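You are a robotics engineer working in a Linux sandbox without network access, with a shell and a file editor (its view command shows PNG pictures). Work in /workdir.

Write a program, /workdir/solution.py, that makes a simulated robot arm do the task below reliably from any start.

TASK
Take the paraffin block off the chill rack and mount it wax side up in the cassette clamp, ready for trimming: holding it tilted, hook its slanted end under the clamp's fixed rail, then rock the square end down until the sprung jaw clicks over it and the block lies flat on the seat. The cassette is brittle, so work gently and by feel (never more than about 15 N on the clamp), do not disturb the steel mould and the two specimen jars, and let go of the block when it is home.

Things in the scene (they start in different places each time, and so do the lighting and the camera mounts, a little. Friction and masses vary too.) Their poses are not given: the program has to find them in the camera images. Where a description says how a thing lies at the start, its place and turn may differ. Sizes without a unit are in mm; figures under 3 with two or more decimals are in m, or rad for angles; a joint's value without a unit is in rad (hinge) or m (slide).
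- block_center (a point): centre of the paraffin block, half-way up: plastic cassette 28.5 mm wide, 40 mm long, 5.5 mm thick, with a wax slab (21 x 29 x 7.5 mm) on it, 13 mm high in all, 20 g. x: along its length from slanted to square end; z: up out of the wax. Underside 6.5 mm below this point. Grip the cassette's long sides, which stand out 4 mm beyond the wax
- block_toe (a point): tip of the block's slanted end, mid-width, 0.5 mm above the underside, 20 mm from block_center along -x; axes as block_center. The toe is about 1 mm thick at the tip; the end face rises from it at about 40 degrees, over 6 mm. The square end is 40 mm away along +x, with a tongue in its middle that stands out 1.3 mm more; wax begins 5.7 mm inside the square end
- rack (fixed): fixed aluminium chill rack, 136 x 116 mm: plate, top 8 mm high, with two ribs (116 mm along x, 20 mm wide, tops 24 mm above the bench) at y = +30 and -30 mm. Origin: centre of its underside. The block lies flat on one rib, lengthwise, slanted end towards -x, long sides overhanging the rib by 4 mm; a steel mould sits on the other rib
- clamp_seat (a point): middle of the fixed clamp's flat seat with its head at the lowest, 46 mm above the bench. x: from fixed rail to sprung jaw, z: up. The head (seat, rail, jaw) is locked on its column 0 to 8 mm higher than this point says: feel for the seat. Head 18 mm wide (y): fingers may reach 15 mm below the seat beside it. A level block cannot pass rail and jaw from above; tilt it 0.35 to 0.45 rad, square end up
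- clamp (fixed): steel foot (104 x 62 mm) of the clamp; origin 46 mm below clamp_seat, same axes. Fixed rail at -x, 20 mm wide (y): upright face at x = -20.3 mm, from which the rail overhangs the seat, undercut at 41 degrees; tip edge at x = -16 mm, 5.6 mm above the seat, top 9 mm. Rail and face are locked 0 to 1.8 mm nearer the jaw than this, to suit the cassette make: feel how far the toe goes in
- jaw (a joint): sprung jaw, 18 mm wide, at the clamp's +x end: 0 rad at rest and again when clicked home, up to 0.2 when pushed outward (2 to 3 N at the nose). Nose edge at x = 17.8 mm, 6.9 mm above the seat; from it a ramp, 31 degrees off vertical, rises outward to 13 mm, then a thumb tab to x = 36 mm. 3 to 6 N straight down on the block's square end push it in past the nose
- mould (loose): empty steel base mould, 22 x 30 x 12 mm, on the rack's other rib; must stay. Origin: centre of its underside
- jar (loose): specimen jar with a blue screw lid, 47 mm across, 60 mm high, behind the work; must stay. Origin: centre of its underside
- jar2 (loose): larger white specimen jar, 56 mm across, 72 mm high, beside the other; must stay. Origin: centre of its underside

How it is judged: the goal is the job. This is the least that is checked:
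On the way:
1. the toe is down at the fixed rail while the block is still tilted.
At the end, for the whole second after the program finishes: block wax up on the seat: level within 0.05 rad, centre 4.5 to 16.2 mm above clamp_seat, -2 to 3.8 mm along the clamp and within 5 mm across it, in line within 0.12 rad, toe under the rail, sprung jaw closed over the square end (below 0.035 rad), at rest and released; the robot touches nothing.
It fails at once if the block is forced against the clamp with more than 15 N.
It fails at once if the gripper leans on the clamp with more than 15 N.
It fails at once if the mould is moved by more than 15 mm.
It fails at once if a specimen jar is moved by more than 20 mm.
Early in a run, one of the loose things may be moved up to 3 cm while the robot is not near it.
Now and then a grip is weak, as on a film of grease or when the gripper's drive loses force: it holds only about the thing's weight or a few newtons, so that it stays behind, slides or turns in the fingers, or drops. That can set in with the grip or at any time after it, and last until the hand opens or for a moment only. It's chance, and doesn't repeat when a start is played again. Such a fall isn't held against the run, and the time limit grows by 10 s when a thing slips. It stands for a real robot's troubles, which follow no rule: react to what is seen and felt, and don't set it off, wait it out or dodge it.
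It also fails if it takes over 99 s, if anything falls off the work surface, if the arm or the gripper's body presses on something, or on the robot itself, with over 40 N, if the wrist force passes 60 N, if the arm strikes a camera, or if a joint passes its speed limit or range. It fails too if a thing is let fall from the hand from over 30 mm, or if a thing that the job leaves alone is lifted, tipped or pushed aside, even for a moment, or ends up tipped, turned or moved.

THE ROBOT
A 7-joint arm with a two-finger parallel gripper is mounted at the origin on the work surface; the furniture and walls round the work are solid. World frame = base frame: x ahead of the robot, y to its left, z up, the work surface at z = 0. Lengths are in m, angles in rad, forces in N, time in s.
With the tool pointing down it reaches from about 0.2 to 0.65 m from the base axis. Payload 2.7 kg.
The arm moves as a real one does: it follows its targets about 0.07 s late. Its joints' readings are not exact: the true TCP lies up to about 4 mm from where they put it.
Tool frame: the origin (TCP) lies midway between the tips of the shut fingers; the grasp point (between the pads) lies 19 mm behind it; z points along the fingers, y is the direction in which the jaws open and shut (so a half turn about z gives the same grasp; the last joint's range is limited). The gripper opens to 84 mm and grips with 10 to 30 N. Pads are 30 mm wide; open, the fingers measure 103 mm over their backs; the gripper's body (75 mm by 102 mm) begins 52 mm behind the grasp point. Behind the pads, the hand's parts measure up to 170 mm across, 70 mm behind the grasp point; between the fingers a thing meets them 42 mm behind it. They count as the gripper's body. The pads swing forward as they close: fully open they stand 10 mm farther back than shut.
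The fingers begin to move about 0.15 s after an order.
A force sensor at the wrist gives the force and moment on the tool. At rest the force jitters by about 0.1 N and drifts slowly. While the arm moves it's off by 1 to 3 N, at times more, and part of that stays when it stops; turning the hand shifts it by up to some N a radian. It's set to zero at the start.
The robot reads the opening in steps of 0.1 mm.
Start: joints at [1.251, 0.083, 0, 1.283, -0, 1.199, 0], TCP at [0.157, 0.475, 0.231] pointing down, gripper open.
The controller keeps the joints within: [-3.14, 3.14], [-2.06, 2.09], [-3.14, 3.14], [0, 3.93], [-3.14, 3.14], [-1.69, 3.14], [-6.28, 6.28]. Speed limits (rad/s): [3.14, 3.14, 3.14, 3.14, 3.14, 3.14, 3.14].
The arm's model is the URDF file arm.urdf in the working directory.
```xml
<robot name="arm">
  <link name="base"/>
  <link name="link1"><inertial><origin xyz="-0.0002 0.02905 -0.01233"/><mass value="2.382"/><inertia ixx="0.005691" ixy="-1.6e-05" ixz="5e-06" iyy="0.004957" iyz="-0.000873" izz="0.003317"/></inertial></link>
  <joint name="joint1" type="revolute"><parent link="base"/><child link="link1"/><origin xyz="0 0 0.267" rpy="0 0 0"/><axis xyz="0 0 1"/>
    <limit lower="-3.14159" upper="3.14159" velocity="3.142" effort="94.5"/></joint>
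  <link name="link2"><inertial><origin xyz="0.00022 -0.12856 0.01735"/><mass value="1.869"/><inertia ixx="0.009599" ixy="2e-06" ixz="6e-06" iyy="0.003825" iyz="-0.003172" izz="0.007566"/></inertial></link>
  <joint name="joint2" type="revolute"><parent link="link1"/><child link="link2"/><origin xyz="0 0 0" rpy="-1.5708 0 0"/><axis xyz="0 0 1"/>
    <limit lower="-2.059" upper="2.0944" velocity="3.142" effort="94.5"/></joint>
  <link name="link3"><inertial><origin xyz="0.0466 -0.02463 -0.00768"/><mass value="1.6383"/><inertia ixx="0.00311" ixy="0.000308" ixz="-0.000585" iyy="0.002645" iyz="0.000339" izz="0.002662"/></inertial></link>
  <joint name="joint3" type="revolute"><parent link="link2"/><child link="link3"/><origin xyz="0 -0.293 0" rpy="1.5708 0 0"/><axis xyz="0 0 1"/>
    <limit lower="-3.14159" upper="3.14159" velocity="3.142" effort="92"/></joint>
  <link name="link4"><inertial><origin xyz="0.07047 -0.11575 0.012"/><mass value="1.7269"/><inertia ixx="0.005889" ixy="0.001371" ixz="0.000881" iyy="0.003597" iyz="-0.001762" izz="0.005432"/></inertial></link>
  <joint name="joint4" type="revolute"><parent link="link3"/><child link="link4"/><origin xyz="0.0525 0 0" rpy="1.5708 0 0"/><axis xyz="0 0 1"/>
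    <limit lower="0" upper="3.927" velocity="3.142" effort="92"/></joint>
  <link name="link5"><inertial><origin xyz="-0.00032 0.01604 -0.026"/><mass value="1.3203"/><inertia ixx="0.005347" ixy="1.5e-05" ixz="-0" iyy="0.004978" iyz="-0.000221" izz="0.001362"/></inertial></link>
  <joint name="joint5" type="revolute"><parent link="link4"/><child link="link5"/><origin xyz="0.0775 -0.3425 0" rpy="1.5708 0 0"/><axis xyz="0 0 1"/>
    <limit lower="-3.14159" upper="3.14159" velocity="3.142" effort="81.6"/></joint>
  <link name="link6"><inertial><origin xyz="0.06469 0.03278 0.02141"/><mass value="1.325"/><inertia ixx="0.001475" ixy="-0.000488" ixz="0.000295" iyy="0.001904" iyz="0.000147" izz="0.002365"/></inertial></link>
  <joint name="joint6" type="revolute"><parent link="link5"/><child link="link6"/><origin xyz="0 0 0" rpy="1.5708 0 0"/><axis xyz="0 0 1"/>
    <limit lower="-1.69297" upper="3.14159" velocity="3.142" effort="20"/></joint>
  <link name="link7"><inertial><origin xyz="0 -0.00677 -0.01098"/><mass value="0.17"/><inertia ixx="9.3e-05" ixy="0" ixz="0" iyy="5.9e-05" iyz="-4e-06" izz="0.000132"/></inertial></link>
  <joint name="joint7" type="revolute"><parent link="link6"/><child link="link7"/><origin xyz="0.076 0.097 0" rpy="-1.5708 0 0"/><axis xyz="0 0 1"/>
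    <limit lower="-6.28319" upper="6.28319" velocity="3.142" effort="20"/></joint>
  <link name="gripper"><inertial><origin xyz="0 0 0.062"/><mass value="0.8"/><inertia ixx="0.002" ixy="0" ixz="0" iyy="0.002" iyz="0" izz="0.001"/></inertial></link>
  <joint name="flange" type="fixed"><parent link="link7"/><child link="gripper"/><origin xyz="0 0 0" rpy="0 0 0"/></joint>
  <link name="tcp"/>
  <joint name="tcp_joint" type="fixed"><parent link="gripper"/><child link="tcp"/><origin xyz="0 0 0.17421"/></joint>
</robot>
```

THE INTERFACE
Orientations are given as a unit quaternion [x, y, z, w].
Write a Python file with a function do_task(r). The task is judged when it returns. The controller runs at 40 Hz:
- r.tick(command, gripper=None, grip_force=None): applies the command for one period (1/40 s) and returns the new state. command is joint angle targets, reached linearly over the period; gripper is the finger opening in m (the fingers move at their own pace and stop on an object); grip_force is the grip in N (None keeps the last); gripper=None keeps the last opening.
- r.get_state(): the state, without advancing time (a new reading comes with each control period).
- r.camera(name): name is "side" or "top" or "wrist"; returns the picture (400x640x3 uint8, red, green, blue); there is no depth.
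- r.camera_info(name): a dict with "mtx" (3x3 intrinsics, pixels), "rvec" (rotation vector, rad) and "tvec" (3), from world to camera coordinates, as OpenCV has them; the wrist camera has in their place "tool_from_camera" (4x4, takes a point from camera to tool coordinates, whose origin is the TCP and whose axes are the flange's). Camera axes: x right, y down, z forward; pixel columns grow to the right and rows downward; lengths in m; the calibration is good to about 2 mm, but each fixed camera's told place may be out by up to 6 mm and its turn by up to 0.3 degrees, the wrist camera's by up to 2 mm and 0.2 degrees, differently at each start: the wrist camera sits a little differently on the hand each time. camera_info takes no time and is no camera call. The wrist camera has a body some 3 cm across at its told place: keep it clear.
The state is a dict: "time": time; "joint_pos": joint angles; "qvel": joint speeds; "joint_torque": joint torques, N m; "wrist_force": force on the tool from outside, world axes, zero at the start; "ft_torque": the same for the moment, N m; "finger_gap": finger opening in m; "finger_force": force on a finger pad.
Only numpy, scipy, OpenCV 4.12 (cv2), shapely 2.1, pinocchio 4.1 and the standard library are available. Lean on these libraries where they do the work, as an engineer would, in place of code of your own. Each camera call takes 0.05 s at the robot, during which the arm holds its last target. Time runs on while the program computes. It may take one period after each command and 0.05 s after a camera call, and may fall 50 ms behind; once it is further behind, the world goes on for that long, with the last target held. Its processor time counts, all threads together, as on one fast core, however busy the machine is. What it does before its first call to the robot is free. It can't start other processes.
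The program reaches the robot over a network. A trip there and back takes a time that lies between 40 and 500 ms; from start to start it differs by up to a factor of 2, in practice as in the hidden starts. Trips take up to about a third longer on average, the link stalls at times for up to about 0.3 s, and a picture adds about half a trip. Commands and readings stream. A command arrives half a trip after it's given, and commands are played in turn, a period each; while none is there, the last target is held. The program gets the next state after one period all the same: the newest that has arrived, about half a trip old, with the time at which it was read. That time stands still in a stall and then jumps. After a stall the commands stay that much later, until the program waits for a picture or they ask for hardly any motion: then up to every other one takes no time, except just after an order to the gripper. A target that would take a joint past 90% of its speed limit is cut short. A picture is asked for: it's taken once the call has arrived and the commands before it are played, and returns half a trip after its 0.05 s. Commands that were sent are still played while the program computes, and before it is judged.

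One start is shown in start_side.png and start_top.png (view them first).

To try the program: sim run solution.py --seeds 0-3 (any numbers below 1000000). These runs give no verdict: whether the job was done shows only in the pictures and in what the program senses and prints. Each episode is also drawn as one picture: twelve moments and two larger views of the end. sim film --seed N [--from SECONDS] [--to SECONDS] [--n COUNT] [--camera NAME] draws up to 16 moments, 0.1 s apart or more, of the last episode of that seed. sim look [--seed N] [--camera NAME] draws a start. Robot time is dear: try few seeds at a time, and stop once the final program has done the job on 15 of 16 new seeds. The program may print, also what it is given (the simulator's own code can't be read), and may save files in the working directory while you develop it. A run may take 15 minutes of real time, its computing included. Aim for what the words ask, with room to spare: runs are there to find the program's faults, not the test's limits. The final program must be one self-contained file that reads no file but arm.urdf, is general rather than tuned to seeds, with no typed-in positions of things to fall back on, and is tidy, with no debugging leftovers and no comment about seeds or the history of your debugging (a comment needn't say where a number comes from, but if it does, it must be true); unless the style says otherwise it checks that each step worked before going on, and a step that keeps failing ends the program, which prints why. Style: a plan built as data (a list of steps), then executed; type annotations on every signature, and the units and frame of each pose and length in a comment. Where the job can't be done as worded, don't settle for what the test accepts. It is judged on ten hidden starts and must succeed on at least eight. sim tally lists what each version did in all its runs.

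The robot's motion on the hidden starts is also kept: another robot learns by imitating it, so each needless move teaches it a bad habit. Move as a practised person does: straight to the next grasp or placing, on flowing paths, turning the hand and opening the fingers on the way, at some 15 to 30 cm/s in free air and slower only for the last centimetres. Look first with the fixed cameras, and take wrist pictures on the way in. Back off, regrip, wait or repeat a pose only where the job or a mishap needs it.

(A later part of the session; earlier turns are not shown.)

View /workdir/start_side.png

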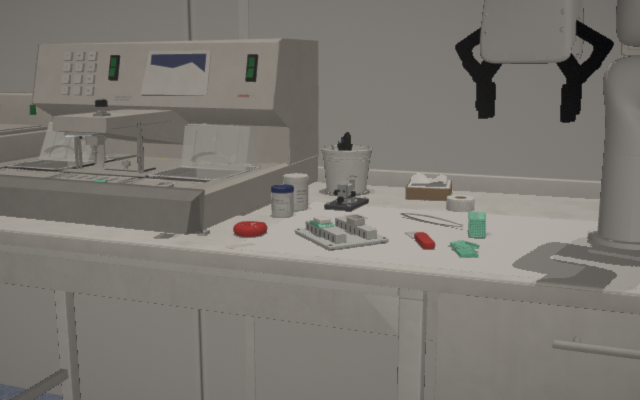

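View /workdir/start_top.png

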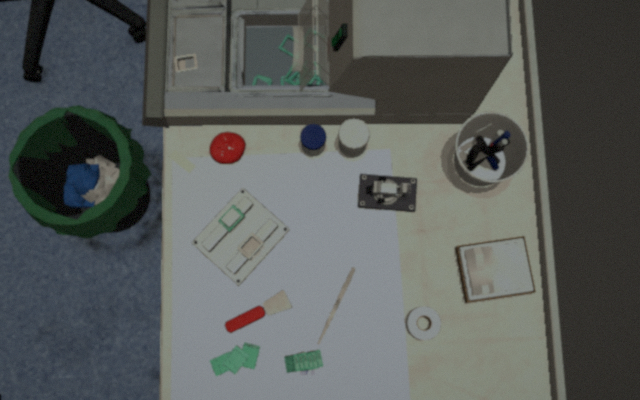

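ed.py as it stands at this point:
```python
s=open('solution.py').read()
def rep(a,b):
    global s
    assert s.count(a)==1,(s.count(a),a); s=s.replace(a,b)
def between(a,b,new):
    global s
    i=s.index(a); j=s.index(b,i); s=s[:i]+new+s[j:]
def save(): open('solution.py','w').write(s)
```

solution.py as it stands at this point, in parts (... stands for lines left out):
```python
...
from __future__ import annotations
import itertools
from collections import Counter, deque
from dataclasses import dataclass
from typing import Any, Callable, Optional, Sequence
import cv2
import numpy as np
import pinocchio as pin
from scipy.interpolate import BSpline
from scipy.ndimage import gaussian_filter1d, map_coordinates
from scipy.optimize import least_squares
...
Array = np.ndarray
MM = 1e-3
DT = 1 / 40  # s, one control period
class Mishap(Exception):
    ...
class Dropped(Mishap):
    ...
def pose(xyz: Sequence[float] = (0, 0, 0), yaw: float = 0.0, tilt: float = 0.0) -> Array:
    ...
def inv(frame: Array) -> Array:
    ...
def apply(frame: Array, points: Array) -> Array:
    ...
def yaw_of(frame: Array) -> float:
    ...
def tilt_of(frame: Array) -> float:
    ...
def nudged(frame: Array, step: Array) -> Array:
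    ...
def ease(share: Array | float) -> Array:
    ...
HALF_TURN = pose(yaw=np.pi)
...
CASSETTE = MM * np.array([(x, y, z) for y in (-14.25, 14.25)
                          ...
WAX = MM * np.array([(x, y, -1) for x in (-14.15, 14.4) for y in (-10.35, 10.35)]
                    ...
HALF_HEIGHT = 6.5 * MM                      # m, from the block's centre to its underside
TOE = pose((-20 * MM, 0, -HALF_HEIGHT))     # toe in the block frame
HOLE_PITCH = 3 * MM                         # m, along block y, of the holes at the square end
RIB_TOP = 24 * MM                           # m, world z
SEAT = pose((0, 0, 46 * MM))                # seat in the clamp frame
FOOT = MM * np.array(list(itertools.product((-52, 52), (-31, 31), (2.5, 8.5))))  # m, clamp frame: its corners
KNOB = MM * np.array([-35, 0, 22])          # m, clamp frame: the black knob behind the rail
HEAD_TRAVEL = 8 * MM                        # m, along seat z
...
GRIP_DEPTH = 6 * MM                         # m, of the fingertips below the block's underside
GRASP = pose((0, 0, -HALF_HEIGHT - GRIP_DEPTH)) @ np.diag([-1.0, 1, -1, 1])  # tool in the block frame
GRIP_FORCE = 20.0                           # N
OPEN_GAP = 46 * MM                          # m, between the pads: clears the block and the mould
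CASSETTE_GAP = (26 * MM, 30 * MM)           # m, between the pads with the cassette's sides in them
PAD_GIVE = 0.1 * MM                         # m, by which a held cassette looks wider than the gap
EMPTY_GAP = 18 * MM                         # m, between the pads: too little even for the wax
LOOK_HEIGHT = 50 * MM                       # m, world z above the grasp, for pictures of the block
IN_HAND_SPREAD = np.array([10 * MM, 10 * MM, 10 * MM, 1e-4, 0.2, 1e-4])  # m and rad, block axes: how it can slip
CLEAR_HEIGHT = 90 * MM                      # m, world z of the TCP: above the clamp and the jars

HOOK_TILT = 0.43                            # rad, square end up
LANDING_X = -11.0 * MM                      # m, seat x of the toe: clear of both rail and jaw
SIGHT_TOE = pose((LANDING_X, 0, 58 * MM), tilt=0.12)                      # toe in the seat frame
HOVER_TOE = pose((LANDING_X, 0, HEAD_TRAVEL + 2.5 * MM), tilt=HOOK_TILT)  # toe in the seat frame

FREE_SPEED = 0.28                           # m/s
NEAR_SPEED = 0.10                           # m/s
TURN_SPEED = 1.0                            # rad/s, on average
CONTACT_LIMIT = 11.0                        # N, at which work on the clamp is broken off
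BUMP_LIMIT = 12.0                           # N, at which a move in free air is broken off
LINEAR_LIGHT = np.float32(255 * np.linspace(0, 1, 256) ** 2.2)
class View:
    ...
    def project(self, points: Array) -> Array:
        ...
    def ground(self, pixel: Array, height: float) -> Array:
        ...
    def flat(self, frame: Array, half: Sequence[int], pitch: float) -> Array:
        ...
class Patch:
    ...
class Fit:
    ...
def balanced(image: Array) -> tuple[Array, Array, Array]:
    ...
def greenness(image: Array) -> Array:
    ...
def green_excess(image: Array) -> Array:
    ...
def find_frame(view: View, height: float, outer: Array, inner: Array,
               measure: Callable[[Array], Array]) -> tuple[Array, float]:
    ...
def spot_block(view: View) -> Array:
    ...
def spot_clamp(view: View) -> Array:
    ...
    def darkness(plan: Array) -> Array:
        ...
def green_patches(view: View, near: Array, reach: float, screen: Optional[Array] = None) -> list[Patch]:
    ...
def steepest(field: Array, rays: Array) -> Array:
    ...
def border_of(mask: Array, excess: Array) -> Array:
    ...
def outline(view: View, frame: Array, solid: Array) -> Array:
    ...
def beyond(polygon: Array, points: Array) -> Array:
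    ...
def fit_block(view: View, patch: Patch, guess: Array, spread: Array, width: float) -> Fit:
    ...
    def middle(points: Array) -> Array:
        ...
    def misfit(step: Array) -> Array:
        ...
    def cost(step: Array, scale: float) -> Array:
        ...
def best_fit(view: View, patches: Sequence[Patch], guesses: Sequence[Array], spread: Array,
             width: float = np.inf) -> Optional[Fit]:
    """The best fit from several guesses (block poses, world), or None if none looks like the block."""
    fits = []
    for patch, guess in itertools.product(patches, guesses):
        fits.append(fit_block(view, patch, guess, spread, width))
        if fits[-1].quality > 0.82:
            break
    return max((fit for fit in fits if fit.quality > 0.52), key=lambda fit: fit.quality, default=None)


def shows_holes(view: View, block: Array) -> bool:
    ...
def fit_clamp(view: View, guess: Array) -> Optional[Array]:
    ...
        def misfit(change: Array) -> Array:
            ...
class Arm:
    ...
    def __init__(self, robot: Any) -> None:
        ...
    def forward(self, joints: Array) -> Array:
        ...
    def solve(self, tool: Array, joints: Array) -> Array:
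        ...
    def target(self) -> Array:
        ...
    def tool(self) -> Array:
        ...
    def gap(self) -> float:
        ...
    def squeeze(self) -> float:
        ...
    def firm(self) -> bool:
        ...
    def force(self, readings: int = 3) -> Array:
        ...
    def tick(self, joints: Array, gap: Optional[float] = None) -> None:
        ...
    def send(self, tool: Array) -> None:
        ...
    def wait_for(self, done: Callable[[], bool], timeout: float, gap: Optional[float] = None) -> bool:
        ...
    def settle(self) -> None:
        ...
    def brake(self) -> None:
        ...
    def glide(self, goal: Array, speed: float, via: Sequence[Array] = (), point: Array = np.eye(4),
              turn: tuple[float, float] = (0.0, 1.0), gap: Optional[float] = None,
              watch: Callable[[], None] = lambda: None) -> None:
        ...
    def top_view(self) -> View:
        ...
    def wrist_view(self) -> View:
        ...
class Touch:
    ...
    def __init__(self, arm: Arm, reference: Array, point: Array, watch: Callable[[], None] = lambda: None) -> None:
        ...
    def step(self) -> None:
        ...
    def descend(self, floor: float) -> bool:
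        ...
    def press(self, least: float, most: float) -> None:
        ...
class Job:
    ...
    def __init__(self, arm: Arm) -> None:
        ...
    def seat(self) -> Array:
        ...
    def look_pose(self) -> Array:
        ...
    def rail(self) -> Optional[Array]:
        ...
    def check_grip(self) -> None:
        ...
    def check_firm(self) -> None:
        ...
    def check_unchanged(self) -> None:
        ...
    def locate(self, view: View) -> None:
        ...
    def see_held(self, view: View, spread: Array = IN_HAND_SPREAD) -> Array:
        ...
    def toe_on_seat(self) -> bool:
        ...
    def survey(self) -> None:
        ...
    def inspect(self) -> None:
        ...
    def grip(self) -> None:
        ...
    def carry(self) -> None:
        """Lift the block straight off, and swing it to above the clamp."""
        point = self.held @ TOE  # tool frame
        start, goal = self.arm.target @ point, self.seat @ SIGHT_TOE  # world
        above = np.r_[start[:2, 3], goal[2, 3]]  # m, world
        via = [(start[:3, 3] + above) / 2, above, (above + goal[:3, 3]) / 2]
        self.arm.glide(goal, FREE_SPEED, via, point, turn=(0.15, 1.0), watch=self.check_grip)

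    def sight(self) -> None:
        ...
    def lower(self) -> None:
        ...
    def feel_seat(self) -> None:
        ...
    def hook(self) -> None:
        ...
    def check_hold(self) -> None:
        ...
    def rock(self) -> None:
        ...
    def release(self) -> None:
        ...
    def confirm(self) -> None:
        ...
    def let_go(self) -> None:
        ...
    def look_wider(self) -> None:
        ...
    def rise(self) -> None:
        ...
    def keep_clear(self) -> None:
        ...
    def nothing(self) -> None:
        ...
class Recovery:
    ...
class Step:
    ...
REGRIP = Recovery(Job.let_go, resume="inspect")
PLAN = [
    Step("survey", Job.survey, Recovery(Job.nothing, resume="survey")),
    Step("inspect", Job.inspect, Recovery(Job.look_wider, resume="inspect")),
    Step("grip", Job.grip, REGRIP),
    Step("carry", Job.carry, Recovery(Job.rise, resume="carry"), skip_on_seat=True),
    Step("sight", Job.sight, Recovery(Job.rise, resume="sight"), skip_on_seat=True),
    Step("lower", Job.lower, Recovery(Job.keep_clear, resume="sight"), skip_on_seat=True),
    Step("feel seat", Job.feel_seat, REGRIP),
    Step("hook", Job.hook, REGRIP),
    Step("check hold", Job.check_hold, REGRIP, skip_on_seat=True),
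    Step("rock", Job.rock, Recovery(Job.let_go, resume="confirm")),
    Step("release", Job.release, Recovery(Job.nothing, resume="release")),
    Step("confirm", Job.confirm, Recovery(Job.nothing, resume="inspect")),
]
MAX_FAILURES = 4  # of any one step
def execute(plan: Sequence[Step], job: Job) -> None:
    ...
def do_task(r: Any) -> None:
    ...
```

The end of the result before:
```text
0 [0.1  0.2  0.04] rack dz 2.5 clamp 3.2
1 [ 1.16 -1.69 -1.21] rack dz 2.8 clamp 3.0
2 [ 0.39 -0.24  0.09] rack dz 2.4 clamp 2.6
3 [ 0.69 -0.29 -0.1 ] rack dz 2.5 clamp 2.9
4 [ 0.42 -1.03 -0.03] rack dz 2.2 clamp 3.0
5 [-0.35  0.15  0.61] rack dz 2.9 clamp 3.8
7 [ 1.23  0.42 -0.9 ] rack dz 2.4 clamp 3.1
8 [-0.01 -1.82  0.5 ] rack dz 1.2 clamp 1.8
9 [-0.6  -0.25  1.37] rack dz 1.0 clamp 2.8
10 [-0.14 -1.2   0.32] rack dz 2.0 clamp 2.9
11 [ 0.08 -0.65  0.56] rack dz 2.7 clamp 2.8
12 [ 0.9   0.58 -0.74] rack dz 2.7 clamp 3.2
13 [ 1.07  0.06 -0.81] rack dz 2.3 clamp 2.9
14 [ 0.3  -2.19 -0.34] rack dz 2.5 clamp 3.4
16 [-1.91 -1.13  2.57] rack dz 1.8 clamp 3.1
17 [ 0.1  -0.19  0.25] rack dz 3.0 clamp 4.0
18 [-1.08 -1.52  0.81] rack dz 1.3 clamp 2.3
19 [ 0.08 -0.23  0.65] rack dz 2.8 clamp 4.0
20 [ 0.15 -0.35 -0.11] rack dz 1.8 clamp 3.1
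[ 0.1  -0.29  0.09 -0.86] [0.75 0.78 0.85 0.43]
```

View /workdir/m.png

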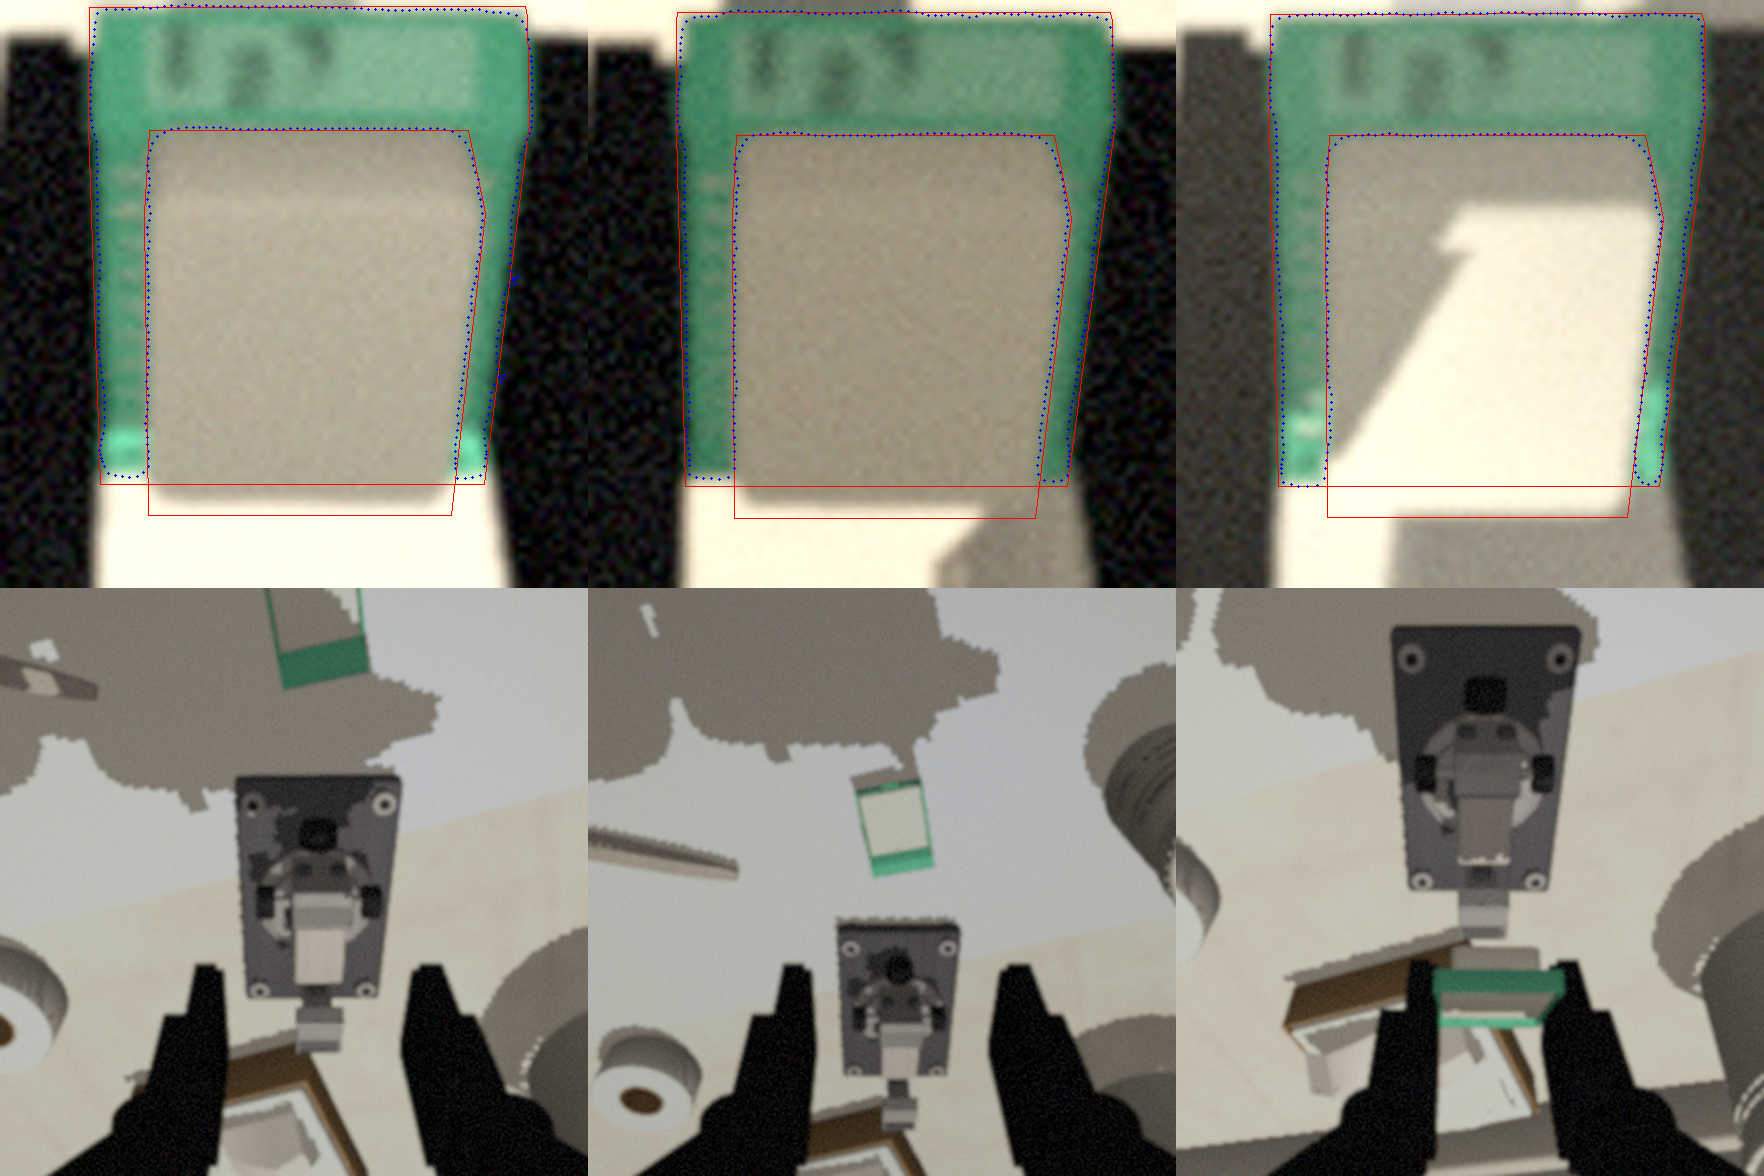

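```bash
cd /workdir; cat > v16.py <<'E'
from solution import *
import solution,pickle,glob,types
np.set_printoptions(precision=2,suppress=True,linewidth=170)
ls=solution.least_squares; last={}
def l2(*a,**k): r=ls(*a,**k); last['in']=np.mean(abs(r.fun)<.8); return r
solution.least_squares=l2
def mk(w): return View(w[1],w[2]['mtx']@inv(w[3]@w[2]['tool_from_camera'])[:3])
for f in sorted(glob.glob('d/p[12]*')):
    D=pickle.load(open(f,'rb')); c=D['c']; g=pose((c[1],c[2],0),c[3]); ref=None
    for w in D['w']:
        if w[0] in('c130','c85','c85t','c0','c2','c4','near'):
            C=fit_clamp(mk(w),g); ref=C if ref is None else ref
            print(w[0],C is not None and (inv(ref)@C)[:3,3]*1e3,last)
fs=sorted(glob.glob('d/r_*'))
for n,f in enumerate(fs):
    for V in pickle.load(open(f,'rb'))['views']:
        if V['step']=='check hold':
            C=fit_clamp(View(V['image'],V['matrix']),V['clamp']@pose((.008,-.006,0),.05)); print(n,'hooked',C is not None and (inv(V['clamp'])@C)[:3,3]*1e3,last)
for V in pickle.load(open(fs[21],'rb'))['views'][3:5]:
    v=View(V['image'],V['matrix']); p=green_patches(v,V['block'][:3,3],.15)
    for t in (0,.35):
      for y in (0,.8,-.8,1.6):
        F=fit_block(v,p[0],pose(V['block'][:3,3],yaw_of(V['block'])+y,t),np.array([.02,.02,.03,.1,.2,.5]),np.inf); print(round(F.quality,2),round(apply(F.block,CASSETTE)[:,2].min()*1e3),end='; ')
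    print()
E
python3 v16.py; wc -l solution.py
```

```text
c130 [0. 0. 0.] {'in': np.float64(0.9397590361445783)}
c85 [-0.18  0.18  0.03] {'in': np.float64(0.9689119170984456)}
c85t [-0.96  0.81  0.25] {'in': np.float64(0.8208955223880597)}
c130 [0. 0. 0.] {'in': np.float64(0.9125)}
c85 [-0.08  0.07 -0.21] {'in': np.float64(0.9567567567567568)}
c85t [-0.58  0.57 -0.32] {'in': np.float64(0.8404255319148937)}
c0 [-0.  0.  0.] {'in': np.float64(0.9301075268817204)}
c2 [0.62 0.28 0.18] {'in': np.float64(0.8682926829268293)}
c4 [0.92 0.54 0.17] {'in': np.float64(0.9045454545454545)}
near [ 0.92  0.53 -0.12] {'in': np.float64(0.7522123893805309)}
12 hooked False {'in': np.float64(0.7429906542056075)}
14 hooked [-7.63  0.41 -1.39] {'in': np.float64(0.7522935779816514)}
15 hooked [-1.11  0.22 -0.84] {'in': np.float64(0.8605769230769231)}
16 hooked False {'in': np.float64(0.719047619047619)}
18 hooked [-0.94  0.3  -0.25] {'in': np.float64(0.7511961722488039)}
19 hooked False {'in': np.float64(0.7252252252252253)}
20 hooked False {'in': np.float64(0.6807511737089202)}
22 hooked [-1.03  0.15 -0.22] {'in': np.float64(0.7677725118483413)}
0.0 18; 0.0 6; 0.0 -14; 0.0 -12; 0.51 27; 0.0 36; 0.0 18; 0.0 -12; 
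0.0 15; 0.58 -6; 0.41 54; 0.0 59; 0.59 -7; 0.57 -7; 0.42 51; 0.0 53; 
908 solution.py
```

```bash
cd /workdir; python3 - <<'E'
from ed import *
rep("fit.quality > 0.52)","fit.quality > 0.65)")
rep("pose((LANDING_X, 0, 58 * MM), tilt=0.12) ","pose((LANDING_X, 0, 47 * MM), tilt=0.24) ")
rep('''        above = np.r_[start[:2, 3], goal[2, 3]]  # m, world
        via = [(start[:3, 3] + above) / 2, above, (above + goal[:3, 3]) / 2]
''','''        # Points in m, world: straight up to where the fingertips clear everything, then across.
        cruise = max(CLEAR_HEIGHT + 2 * GRIP_DEPTH, start[2, 3])
        above = np.r_[start[:2, 3], cruise]
        via = [(start[:3, 3] + above) / 2, above, np.r_[(above + goal[:3, 3])[:2] / 2, cruise]]
''')
save()
E
cat solution.py
```

```text
"""Take the paraffin block off the chill rack and mount it in the cassette clamp.

Lengths are in m, angles in rad, forces in N and times in s; MM marks a figure written in mm.
A pose is a 4x4 matrix that takes points from its own frame to the frame named in its comment.

Frames:
  world  the robot's base: x ahead, y to the left, z up from the bench
  tool   the TCP: z along the fingers, y across the jaws, the wrist camera on the +x side
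  block  the block's centre: x from the slanted to the square end, z out of the wax
  toe    the block's axes, at the lower edge of its slanted end
  clamp  the middle of the underside of the clamp's foot: x from the rail to the jaw, z up
  seat   the clamp's axes, at the middle of the seat with the head at its lowest
"""
from __future__ import annotations

import itertools
from collections import Counter, deque
from dataclasses import dataclass
from typing import Any, Callable, Optional, Sequence

import cv2
import numpy as np
import pinocchio as pin
from scipy.interpolate import BSpline
from scipy.ndimage import gaussian_filter1d, map_coordinates
from scipy.optimize import least_squares

cv2.setNumThreads(1)

Array = np.ndarray
MM = 1e-3
DT = 1 / 40  # s, one control period


class Mishap(Exception):
    """A step did not do what it should; the message says what was seen or felt."""


class Dropped(Mishap):
    """The block is no longer between the fingers."""


# ---------------------------------------------------------------------------------------- geometry

def pose(xyz: Sequence[float] = (0, 0, 0), yaw: float = 0.0, tilt: float = 0.0) -> Array:
    """Pose at xyz (m, parent frame), turned by yaw about z, with its +x end raised by tilt."""
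    frame = np.eye(4)
    frame[:3, :3] = pin.rpy.rpyToMatrix(0.0, -float(tilt), float(yaw))
    frame[:3, 3] = xyz
    return frame


def inv(frame: Array) -> Array:
    return np.linalg.inv(frame)


def apply(frame: Array, points: Array) -> Array:
    """Take points (m, ... x 3) from the pose's own frame to its parent's."""
    return points @ frame[:3, :3].T + frame[:3, 3]


def yaw_of(frame: Array) -> float:
    return float(np.arctan2(frame[1, 0], frame[0, 0]))


def tilt_of(frame: Array) -> float:
    return float(np.arcsin(frame[2, 0]))


def nudged(frame: Array, step: Array) -> Array:
    """The pose moved by step: a shift (m) and a rotation vector (rad) in its own axes."""
    return frame @ pin.SE3(pin.exp3(step[3:]), step[:3]).homogeneous


def ease(share: Array | float) -> Array:
    """Smooth rise from 0 to 1."""
    share = np.clip(share, 0.0, 1.0)
    return share * share * (3 - 2 * share)


HALF_TURN = pose(yaw=np.pi)

# Corners of the block's two parts as the camera sees them (m, block frame).
CASSETTE = MM * np.array([(x, y, z) for y in (-14.25, 14.25)
                          for x, z in ((-20, -6.5), (-20, -5.5), (-14.6, -1), (19.9, -1), (19.9, -6.5))])
WAX = MM * np.array([(x, y, -1) for x in (-14.15, 14.4) for y in (-10.35, 10.35)]
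                    + [(x, y, 6.5) for x in (-13.7, 14.4) for y in (-10.55, 10.55)])
HALF_HEIGHT = 6.5 * MM                      # m, from the block's centre to its underside
TOE = pose((-20 * MM, 0, -HALF_HEIGHT))     # toe in the block frame
HOLE_PITCH = 3 * MM                         # m, along block y, of the holes at the square end
RIB_TOP = 24 * MM                           # m, world z

SEAT = pose((0, 0, 46 * MM))                # seat in the clamp frame
FOOT = MM * np.array(list(itertools.product((-52, 52), (-31, 31), (2.5, 8.5))))  # m, clamp frame: its corners
KNOB = MM * np.array([-35, 0, 22])          # m, clamp frame: the black knob behind the rail
HEAD_TRAVEL = 8 * MM                        # m, along seat z

# The hand holds the block with its camera on the toe's side.
GRIP_DEPTH = 6 * MM                         # m, of the fingertips below the block's underside
GRASP = pose((0, 0, -HALF_HEIGHT - GRIP_DEPTH)) @ np.diag([-1.0, 1, -1, 1])  # tool in the block frame
GRIP_FORCE = 20.0                           # N
OPEN_GAP = 46 * MM                          # m, between the pads: clears the block and the mould
CASSETTE_GAP = (26 * MM, 30 * MM)           # m, between the pads with the cassette's sides in them
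PAD_GIVE = 0.1 * MM                         # m, by which a held cassette looks wider than the gap
EMPTY_GAP = 18 * MM                         # m, between the pads: too little even for the wax
LOOK_HEIGHT = 50 * MM                       # m, world z above the grasp, for pictures of the block
IN_HAND_SPREAD = np.array([10 * MM, 10 * MM, 10 * MM, 1e-4, 0.2, 1e-4])  # m and rad, block axes: how it can slip
CLEAR_HEIGHT = 90 * MM                      # m, world z of the TCP: above the clamp and the jars

HOOK_TILT = 0.43                            # rad, square end up
LANDING_X = -11.0 * MM                      # m, seat x of the toe: clear of both rail and jaw
SIGHT_TOE = pose((LANDING_X, 0, 47 * MM), tilt=0.24)                      # toe in the seat frame
HOVER_TOE = pose((LANDING_X, 0, HEAD_TRAVEL + 2.5 * MM), tilt=HOOK_TILT)  # toe in the seat frame

FREE_SPEED = 0.28                           # m/s
NEAR_SPEED = 0.10                           # m/s
TURN_SPEED = 1.0                            # rad/s, on average
CONTACT_LIMIT = 11.0                        # N, at which work on the clamp is broken off
BUMP_LIMIT = 12.0                           # N, at which a move in free air is broken off


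# ------------------------------------------------------------------------------------------ vision

# Undoes the cameras' gamma: in linear light a blurred edge keeps its place whatever lies behind it.
LINEAR_LIGHT = np.float32(255 * np.linspace(0, 1, 256) ** 2.2)


@dataclass
class View:
    """A picture, with the 3x4 matrix that takes world points (m) to its pixels."""
    image: Array
    matrix: Array

    def project(self, points: Array) -> Array:
        """Pixels (column, row) of points (m, world)."""
        rays = points @ self.matrix[:, :3].T + self.matrix[:, 3]
        return rays[..., :2] / rays[..., 2:]

    def ground(self, pixel: Array, height: float) -> Array:
        """The point (m, world) at world z = height that is seen at a pixel."""
        plane = np.c_[self.matrix[:, :2], self.matrix[:, 2:] @ (height, 1)]
        x, y, scale = np.linalg.solve(plane, np.r_[pixel, 1])
        return np.array([x / scale, y / scale, height])

    def flat(self, frame: Array, half: Sequence[int], pitch: float) -> Array:
        """Plan view of the xy plane of frame (world): half pixels each way, pitch m apart."""
        grid = np.array([[pitch, 0, -half[0] * pitch], [0, pitch, -half[1] * pitch], [0, 0, 0], [0, 0, 1]])
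        return cv2.warpPerspective(self.image, self.matrix @ frame @ grid, (2 * half[0] + 1, 2 * half[1] + 1),
                                   flags=cv2.INTER_LINEAR | cv2.WARP_INVERSE_MAP,
                                   borderMode=cv2.BORDER_REPLICATE).astype(np.float32)


@dataclass
class Patch:
    """A green region of a picture."""
    mask: Array
    border: Array   # pixels, points on its edge
    visible: Array  # mask of where nothing known stands in front of it


@dataclass
class Fit:
    """A block pose (world) and how well it explains a patch, from 0 to 1."""
    block: Array
    quality: float


def balanced(image: Array) -> tuple[Array, Array, Array]:
    """Smoothed red, green and blue planes, the red scaled so that pale things have as much as of green."""
    red, green, blue = cv2.split(cv2.GaussianBlur(image.astype(np.float32), (0, 0), 0.7))
    sample_red, sample_green = red[::4, ::4], green[::4, ::4]
    pale = sample_green >= np.median(sample_green)
    return red * float(np.median(sample_green[pale] / (sample_red[pale] + 1))), green, blue


def greenness(image: Array) -> Array:
    """How green each pixel is, in light or in shadow: about 0.25 on the cassette and 0 on grey."""
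    red, green, blue = balanced(image)
    return (green - red) / (green + red + 40) * (blue < green + 8)


def green_excess(image: Array) -> Array:
    """Green less red, in linear light."""
    red, green, _ = balanced(cv2.LUT(image, LINEAR_LIGHT))
    return green - red


def find_frame(view: View, height: float, outer: Array, inner: Array,
               measure: Callable[[Array], Array]) -> tuple[Array, float]:
    """Search the arm's reach, at world z = height, for a rectangular frame in which measure is high.

    outer and inner are the frame's half sizes (m). Returns its pose (world; good to a half
    turn) and the correlation there.
    """
    pitch, half = 2 * MM, (140, 190)  # m per pixel; pixels along world x and y
    area = pose((0.43, 0, height))    # middle of the searched area in the world frame
    plan = measure(view.flat(area, half, pitch))
    radius = int(np.linalg.norm(outer) / pitch) + 3
    rows, columns = np.mgrid[-radius:radius + 1, -radius:radius + 1]
    cells = pitch * np.dstack([columns, rows, 0 * rows])  # m, world axes
    variance = cv2.blur(plan * plan, rows.shape) - cv2.blur(plan, rows.shape) ** 2
    contrast = np.sqrt(variance[radius:-radius, radius:-radius] + 0.01 ** 2)  # plain areas must not match
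    best = (area, -1.0)
    for yaw in np.arange(0, np.pi, np.pi / 36):
        local = np.abs(apply(pose(yaw=-yaw), cells)[..., :2])
        whole, hole = (np.clip((size - local) / pitch + 0.5, 0, 1).prod(2) for size in (outer, inner))
        template = cv2.GaussianBlur(np.float32(whole - hole), (0, 0), 0.8)
        covariance = cv2.matchTemplate(plan, template - template.mean(), cv2.TM_CCORR) / template.size
        _, score, _, at = cv2.minMaxLoc(covariance / (contrast * template.std()))
        if score > best[1]:
            best = area @ pose((*(np.add(at, radius) - half) * pitch, 0), yaw), score
    return best


def spot_block(view: View) -> Array:
    """Rough block pose (world; good to a half turn) from above: a green frame round the wax."""
    block, score = find_frame(view, RIB_TOP + HALF_HEIGHT, MM * np.array([20, 14.3]), MM * np.array([14.5, 10.5]),
                              lambda plan: np.maximum(greenness(plan), 0.0))
    if score < 0.55:
        raise Mishap("the top camera does not show the block")
    return block


def spot_clamp(view: View) -> Array:
    """Rough clamp pose (world) from above: a dark foot, with the black knob at the rail's end."""
    def darkness(plan: Array) -> Array:
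        grey = plan.mean(2)
        return -np.clip(grey / np.percentile(grey, 75), 0.45, 0.7).astype(np.float32)

    foot, score = find_frame(view, 10 * MM, MM * np.array([52, 31]), MM * np.array([12, 6]), darkness)
    if score < 0.55:
        raise Mishap("the top camera does not show the clamp")
    ends = [pose((0, 0, -foot[2, 3])) @ foot @ pose(yaw=turn) for turn in (0, np.pi)]
    return min(ends, key=lambda clamp: view.flat(clamp @ pose(KNOB), (2, 3), MM).mean())


def green_patches(view: View, near: Array, reach: float, screen: Optional[Array] = None) -> list[Patch]:
    """Block-sized groups of green within reach (m) of the point near (m, world), the nearest first.

    screen holds the corners (m, world) of a convex thing that may hide part of them.
    """
    excess = green_excess(view.image)
    green = cv2.morphologyEx(np.uint8(greenness(view.image) > 0.085), cv2.MORPH_CLOSE, np.ones((3, 3), np.uint8))
    visible = np.ones_like(green)
    if screen is not None:
        cv2.fillConvexPoly(visible, np.int32(16 * outline(view, np.eye(4), screen)), 0, shift=4)
    count, labels, stats, centres = cv2.connectedComponentsWithStats(green)
    places = {label: view.ground(centres[label], near[2])  # m, world
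              for label in range(1, count) if 30 < stats[label, cv2.CC_STAT_AREA] < 6000}
    patches = []
    while places:
        first = min(places.values(), key=lambda place: np.linalg.norm(place - near))
        if np.linalg.norm(first - near) > reach:
            break
        group = [label for label, place in places.items() if np.linalg.norm(place - first) < 36 * MM]
        places = {label: place for label, place in places.items() if label not in group}
        mask = np.uint8(np.isin(labels, group))
        border = border_of(mask, excess)
        border = border[map_coordinates(visible, border.T[::-1], order=0) > 0]
        if len(border) > 60:
            patches.append(Patch(mask & visible, border, visible))
    return patches


def steepest(field: Array, rays: Array) -> Array:
    """On each ray (a row of evenly spaced pixels), the point at which field falls most steeply."""
    fall = -np.gradient(map_coordinates(field, (rays[..., 1], rays[..., 0]), order=1), axis=1)
    weight = np.clip(fall - 0.5 * fall.max(1, keepdims=True), 0, None) + 1e-9
    return (rays * weight[..., None]).sum(1) / weight.sum(1, keepdims=True)


def border_of(mask: Array, excess: Array) -> Array:
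    """Points (pixels) on a mask's border, each moved to where the green falls off most steeply."""
    across = np.arange(-2.0, 3.1, 0.25)  # pixels, outward
    points = [np.empty((0, 2))]
    for contour in cv2.findContours(mask, cv2.RETR_LIST, cv2.CHAIN_APPROX_NONE)[0]:
        if len(contour) < 24:
            continue
        line = gaussian_filter1d(contour[:, 0].astype(float), 1.5, axis=0, mode="wrap")
        tangent = np.roll(line, -1, 0) - np.roll(line, 1, 0)
        outward = tangent[:, ::-1] * (-1, 1) / (np.linalg.norm(tangent, axis=1, keepdims=True) + 1e-9)
        points.append(steepest(excess, line[:, None] + across[:, None] * outward[:, None]))
    return np.vstack(points)


def outline(view: View, frame: Array, solid: Array) -> Array:
    """Silhouette (pixels) of a convex solid, whose corners (m) are given in frame (world)."""
    corners = view.project(apply(frame, solid))
    return corners[cv2.convexHull(np.float32(corners), returnPoints=False)[:, 0]]


def beyond(polygon: Array, points: Array) -> Array:
    """How far each point lies outside a convex polygon (pixels; negative inside)."""
    side = np.roll(polygon, -1, 0) - polygon
    normal = side[:, ::-1] * (1, -1) / (np.linalg.norm(side, axis=1, keepdims=True) + 1e-9)
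    return (points @ normal.T - (normal * polygon).sum(1)).max(1)


def fit_block(view: View, patch: Patch, guess: Array, spread: Array, width: float) -> Fit:
    """Fit the cassette's outline, less the wax's, to a patch.

    guess is a block pose (world); spread is how far it may be out, as a step for nudged;
    width (m) is as much of the cassette's width as can be seen.
    """
    cassette = np.clip(CASSETTE, (-1, -width / 2, -1), (1, width / 2, 1))

    def middle(points: Array) -> Array:
        return view.ground((points.min(0) + points.max(0)) / 2, guess[2, 3])

    def misfit(step: Array) -> Array:
        block, points = nudged(start, step * spread), patch.border[::2]
        return np.maximum(beyond(outline(view, block, cassette), points), -beyond(outline(view, block, WAX), points))

    def cost(step: Array, scale: float) -> Array:
        error = misfit(step)
        return np.r_[np.sign(error) * scale * np.sqrt(np.log1p((error / scale) ** 2)), step]
< truncated lines 317-629 >
... MM)))))

    def check_grip(self) -> None:
        """Follow the block while it is in the fingers, and raise Dropped once it is not."""
        if self.arm.gap < EMPTY_GAP:
            raise Dropped("the block slipped out of the fingers")
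        self.block = self.arm.tool @ self.held

    def check_firm(self) -> None:
        self.check_grip()
        if not self.arm.firm:
            raise Mishap(f"the grip is not firm: {self.arm.squeeze:.0f} N at {self.arm.gap / MM:.1f} mm")

    def check_unchanged(self) -> None:
        """Raise Mishap if the grip has changed since the block was sighted, as it may then have slid."""
        self.check_grip()
        squeeze, gap = self.sighted_grip
        if abs(self.arm.squeeze - squeeze) > 4.0 or abs(self.arm.gap - gap) > 1.5 * MM:
            raise Mishap(f"the grip changed from {squeeze:.0f} to {self.arm.squeeze:.0f} N")

    def locate(self, view: View) -> None:
        """Update the block's pose from a wrist picture."""
        place, yaw = self.block[:3, 3], yaw_of(self.block)  # m and rad, world
        if self.racked:
            patches = green_patches(view, place, 60 * MM)
            guesses = [pose((*place[:2], RIB_TOP + HALF_HEIGHT), yaw + turn) for turn in (0, 0.5, -0.5)]
            spread = np.array([10 * MM, 10 * MM, 3 * MM, 1e-4, 1e-4, 0.3])
        else:
            patches = green_patches(view, place, 150 * MM, self.rail)[:2]
            guesses = [pose(place, yaw + turn, tilt) for tilt in (0, 0.35) for turn in (0, 0.8, -0.8, 1.6)]
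            spread = np.array([20 * MM, 20 * MM, 30 * MM, 0.1, 0.2, 0.5])
        fit = best_fit(view, patches, guesses, spread)
        if fit is None:
            if patches:  # the next look is aimed at what green there is
                self.block = pose(view.ground(patches[0].border.mean(0), place[2]), yaw)
            raise Mishap("the wrist camera does not show the block lying wax up")
        # The two ends have nearly the same outline: the one nearer the camera tells them apart.
        block = fit.block @ HALF_TURN if fit.block[:3, 0] @ self.arm.target[:3, 0] > 0 else fit.block
        self.block = block @ HALF_TURN if shows_holes(view, block) else block

    def see_held(self, view: View, spread: Array = IN_HAND_SPREAD) -> Array:
        """The block's pose (tool frame) in a wrist picture taken while it is held."""
        self.check_grip()
        expected = self.arm.target @ self.held  # world
        fit = best_fit(view, green_patches(view, expected[:3, 3], 40 * MM, self.rail),
                       [expected @ pose(tilt=tilt) for tilt in (0, 0.3, -0.3)], spread,
                       width=max(self.arm.gap, CASSETTE_GAP[0]) + PAD_GIVE)
        if fit is None:
            raise Mishap("the wrist camera does not show the block in the fingers")
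        return inv(self.arm.target) @ fit.block

    def toe_on_seat(self) -> bool:
        """Whether the block lies in line with the clamp, its toe on the seat."""
        toe = inv(self.seat) @ self.block @ TOE  # seat frame
        x, y, z = toe[:3, 3]
        down = tilt_of(toe) > 0.22 or (self.seat_z is not None and abs(z - self.seat_z) < 3.5 * MM)
        return bool(self.clamp_sighted and down and -23 * MM < x < -5 * MM and abs(y) < 3 * MM
                    and -3 * MM < z < HEAD_TRAVEL + 3 * MM and abs(yaw_of(toe)) < 0.08)

    def survey(self) -> None:
        """Find the block and the clamp roughly, with the top camera."""
        view = self.arm.top_view()
        self.clamp, block = spot_clamp(view), spot_block(view)
        # Its ends look alike from there: the first look is taken with the camera on the near side.
        onward = self.clamp[:2, 0] + block[:2, 3] / np.linalg.norm(block[:2, 3])  # direction, world
        self.block = block if block[:2, 0] @ onward > 0 else block @ HALF_TURN

    def inspect(self) -> None:
        """Bring the open hand over the block and locate it with the wrist camera."""
        for _ in range(3):
            self.arm.glide(self.look_pose, FREE_SPEED, gap=OPEN_GAP)
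            self.locate(self.arm.wrist_view())
            offset = inv(self.arm.target) @ self.look_pose  # tool frame
            if np.linalg.norm(offset[:2, 3]) < 20 * MM and abs(yaw_of(offset)) < 0.4:
                self.on_seat = self.toe_on_seat()
                return
        raise Mishap("the pictures of the block do not agree")

    def grip(self) -> None:
        """Go down round the cassette's long sides and close on them."""
        arm = self.arm
        self.level = not self.on_seat and abs(tilt_of(self.block)) < 0.04
        if self.on_seat:  # the closing fingers will bring it into line with the clamp
            x, _, z = (inv(self.seat) @ self.block)[:3, 3]  # m, seat frame
            self.block = self.seat @ pose((x, 0, z), tilt=tilt_of(self.block))
        elif abs(self.block[2, 1]) < 0.1:  # so small a lean to one side is the picture's error
            self.block = pose(self.block[:3, 3], yaw_of(self.block), 0.0 if self.level else tilt_of(self.block))
        off_centre = (GRASP @ self.held)[1, 3]  # m, block y: the camera's error, known once the block was held
        grasp = self.block @ pose((0, -off_centre, 0)) @ GRASP  # tool, world
        feel = not self.racked and self.block[2, 3] < RIB_TOP   # the fingertips will meet what it lies on
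        goal = pose((0, 0, GRIP_DEPTH + 5 * MM if feel else 0)) @ grasp
        drop = arm.target[2, 3] - goal[2, 3]  # m
        via = [goal[:3, 3] + share * drop * self.block[:3, 2] for share in (0.75, 0.5)]
        arm.glide(goal, NEAR_SPEED, via, turn=(0.0, 0.6))
        if feel and Touch(arm, pose(grasp[:3, 3], yaw_of(self.block)), np.eye(4)).descend(0.0):
            arm.glide(pose((0, 0, 1.4 * MM)) @ arm.tool, NEAR_SPEED)  # the pads swing forward as they close
        self.held, self.racked = inv(arm.target) @ self.block, False
        arm.wait_for(lambda: arm.firm or arm.gap < EMPTY_GAP, 2.0, gap=0.0)
        self.check_firm()

    def carry(self) -> None:
        """Lift the block straight off, and swing it to above the clamp."""
        point = self.held @ TOE  # tool frame
        start, goal = self.arm.target @ point, self.seat @ SIGHT_TOE  # world
        # Points in m, world: straight up to where the fingertips clear everything, then across.
        cruise = max(CLEAR_HEIGHT + 2 * GRIP_DEPTH, start[2, 3])
        above = np.r_[start[:2, 3], cruise]
        via = [(start[:3, 3] + above) / 2, above, np.r_[(above + goal[:3, 3])[:2] / 2, cruise]]
        self.arm.glide(goal, FREE_SPEED, via, point, turn=(0.15, 1.0), watch=self.check_grip)

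    def sight(self) -> None:
        """Locate the clamp and the block in the fingers in one picture, so that camera errors cancel."""
        self.sighted_grip = (self.arm.squeeze, self.arm.gap)
        view = self.arm.wrist_view()
        clamp = None if self.clamp_sighted else fit_clamp(view, self.clamp)
        if clamp is not None:
            self.clamp, self.clamp_sighted = clamp, True
        held = self.see_held(view)
        if self.level and abs(tilt_of(inv(self.held) @ held)) < 0.05:
            # It has not turned since it lay level, which gives its tilt better than a picture does.
            held = self.see_held(view, IN_HAND_SPREAD * (1, 1, 1, 1, 1e-3, 1))
        self.held = held
        if not self.clamp_sighted:
            raise Mishap("the wrist camera does not show the clamp's foot")

    def lower(self) -> None:
        """Tilt the block and bring its toe to just above the highest that the seat can be."""
        point, goal = self.held @ TOE, self.seat @ HOVER_TOE  # tool frame; world
        drop = (self.arm.target @ point)[2, 3] - goal[2, 3]   # m
        via = [goal[:3, 3] + (0, 0, share * drop) for share in (0.65, 0.45)]
        self.arm.glide(goal, NEAR_SPEED / 2, via, point, turn=(0.0, 0.9), watch=self.check_unchanged)

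    def feel_seat(self) -> None:
        """Lower the toe until it meets the seat."""
        # Until the block rests on the clamp, even a weak grip is kept so as to set it down.
        watch = self.check_firm if self.on_seat else self.check_grip
        touch = self.touch = Touch(self.arm, self.seat, self.held @ TOE, watch)
        if not touch.descend(touch.z - 3 * MM if self.on_seat else -3.2 * MM):
            raise Mishap("the seat was not felt")
        self.seat_z = touch.at[2]

    def hook(self) -> None:
        """Slide the toe lightly along the seat until the rail stops it."""
        touch = self.touch
        touch.watch = self.check_firm
        for _ in range(int(7 / DT)):
            touch.x = min(touch.x, max(touch.x - 5 * MM * DT, touch.at[0] - 1.9 * MM))
            touch.press(0.05 * MM, 0.15 * MM)
            touch.step()
            friction = 0.5 * max(touch.force[2], 0.0)  # N
            if touch.at[0] < -13 * MM and touch.force[0] - friction > 1.6:
                return
            if touch.at[0] < -22 * MM or touch.at[2] < self.seat_z - 2 * MM:
                break
        raise Mishap("the rail was not felt")

    def check_hold(self) -> None:
        """See that the block has not turned in the fingers: rocked too far, it would lever on the clamp."""
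        moved = inv(self.held) @ self.see_held(self.arm.wrist_view())  # block frame
        if abs(tilt_of(moved)) > 0.07 or np.linalg.norm(moved[:3, 3]) > 4 * MM:
            raise Mishap(f"the block moved in the fingers: {np.linalg.norm(moved[:3, 3]) / MM:.1f} mm, "
                         f"{tilt_of(moved):.2f} rad")

    def rock(self) -> None:
        """Turn the block level about its toe, keeping the toe down and against the rail."""
        touch = self.touch
        tilt, deepest = touch.tilt, touch.at[0] - 4.5 * MM  # rad; m, seat x
        count = int((0.8 + abs(tilt) / 0.25) / DT)
        for share in ease(np.arange(1, count + 1) / count):
            touch.tilt = tilt * (1 - share)
            touch.x += np.clip(max(touch.at[0] - 1.0 * MM, deepest) - touch.x, -3 * MM * DT, 3 * MM * DT)
            touch.press(0.35 * MM, 0.9 * MM)
            touch.step()

    def release(self) -> None:
        """Open the fingers and draw them up, clear of the block."""
        arm = self.arm
        self.block = arm.target @ self.held
        if not arm.wait_for(lambda: arm.gap > CASSETTE_GAP[1], 3.0, gap=OPEN_GAP):
            raise Mishap("the fingers do not open")
        arm.glide(self.look_pose, 1.5 * NEAR_SPEED, [arm.target[:3, 3] + (0, 0, 25 * MM)], turn=(0.3, 1.0))

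    def confirm(self) -> None:
        """See that the block lies flat on the seat, as it only can under both rail and jaw."""
        self.locate(self.arm.wrist_view())
        block = inv(self.seat) @ self.block  # seat frame
        x, y, z = block[:3, 3] - (0, 0, self.seat_z + HALF_HEIGHT)
        if not -0.12 < tilt_of(block) < 0.035 or abs(z) > 3.5 * MM or abs(x - MM) > 3.5 * MM:
            raise Mishap(f"the block is not home: tilted {tilt_of(block):.2f} rad, {z / MM:.1f} mm high")
        if abs(y) > 4 * MM or abs(yaw_of(block)) > 0.1:
            raise Mishap(f"the block is out of line: {y / MM:.1f} mm, {yaw_of(block):.2f} rad")

    def let_go(self) -> None:
        """Recovery: leave the block where it rests or, if it is gone, expect it below where it was lost."""
        self.racked, self.lowest_look = False, CLEAR_HEIGHT
        if self.arm.gap > EMPTY_GAP:
            self.release()
            return
        x, y, _ = (inv(self.seat) @ self.block)[:3, 3]
        below = self.seat[2, 3] + HEAD_TRAVEL if abs(x) < 30 * MM and abs(y) < 10 * MM else RIB_TOP  # m, world z
        self.block = pose((*self.block[:2, 3], min(self.block[2, 3], below + HALF_HEIGHT)), yaw_of(self.block))
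        rise = max(CLEAR_HEIGHT - self.arm.target[2, 3], 0.0)  # m
        self.arm.glide(self.look_pose, FREE_SPEED, [self.arm.target[:3, 3] + (0, 0, rise)], gap=OPEN_GAP)

    def look_wider(self) -> None:
        """Recovery: take the next picture of the block from higher up."""
        self.racked, self.lowest_look = False, max(self.arm.target[2, 3], CLEAR_HEIGHT) + 30 * MM

    def rise(self) -> None:
        """Recovery: keep hold of the block and lift it a little."""
        self.arm.glide(pose((0, 0, 12 * MM)) @ self.arm.target, NEAR_SPEED)

    def keep_clear(self) -> None:
        """Recovery: lift the block a little if it has come near the clamp."""
        if (inv(self.seat) @ self.arm.target @ self.held @ TOE)[2, 3] < 30 * MM:
            self.rise()

    def nothing(self) -> None:
        """Recovery where there is nothing to put right."""


# -------------------------------------------------------------------------------------------- plan

@dataclass(frozen=True)
class Recovery:
    action: Callable[[Job], None]
    resume: str  # the step to go on from


@dataclass(frozen=True)
class Step:
    name: str
    action: Callable[[Job], None]
    recovery: Recovery
    skip_on_seat: bool = False  # not needed for a block that was gripped with its toe on the seat


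REGRIP = Recovery(Job.let_go, resume="inspect")
PLAN = [
    Step("survey", Job.survey, Recovery(Job.nothing, resume="survey")),
    Step("inspect", Job.inspect, Recovery(Job.look_wider, resume="inspect")),
    Step("grip", Job.grip, REGRIP),
    Step("carry", Job.carry, Recovery(Job.rise, resume="carry"), skip_on_seat=True),
    Step("sight", Job.sight, Recovery(Job.rise, resume="sight"), skip_on_seat=True),
    Step("lower", Job.lower, Recovery(Job.keep_clear, resume="sight"), skip_on_seat=True),
    Step("feel seat", Job.feel_seat, REGRIP),
    Step("hook", Job.hook, REGRIP),
    Step("check hold", Job.check_hold, REGRIP, skip_on_seat=True),
    Step("rock", Job.rock, Recovery(Job.let_go, resume="confirm")),
    Step("release", Job.release, Recovery(Job.nothing, resume="release")),
    Step("confirm", Job.confirm, Recovery(Job.nothing, resume="inspect")),
]
MAX_FAILURES = 4  # of any one step


def execute(plan: Sequence[Step], job: Job) -> None:
    """Run the steps in order, recovering from mishaps until one step has failed too often."""
    names = [step.name for step in plan]
    failures: Counter[str] = Counter()
    index = 0
    while index < len(plan):
        step = plan[index]
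        try:
            if not (step.skip_on_seat and job.on_seat):
                step.action(job)
            index += 1
        except Mishap as mishap:
            failures[step.name] += 1
            print(f"{job.arm.state['time']:.1f} s, {step.name}: {mishap}")
            if failures[step.name] >= MAX_FAILURES:
                raise Mishap(f"'{step.name}' keeps failing: {mishap}") from mishap
            recovery = REGRIP if isinstance(mishap, Dropped) else step.recovery
            recovery.action(job)
            index = names.index(recovery.resume)


def do_task(r: Any) -> None:
    try:
        execute(PLAN, Job(Arm(r)))
        print("The block is mounted.")
    except Mishap as mishap:
        print(f"Stopped: {mishap}")
```

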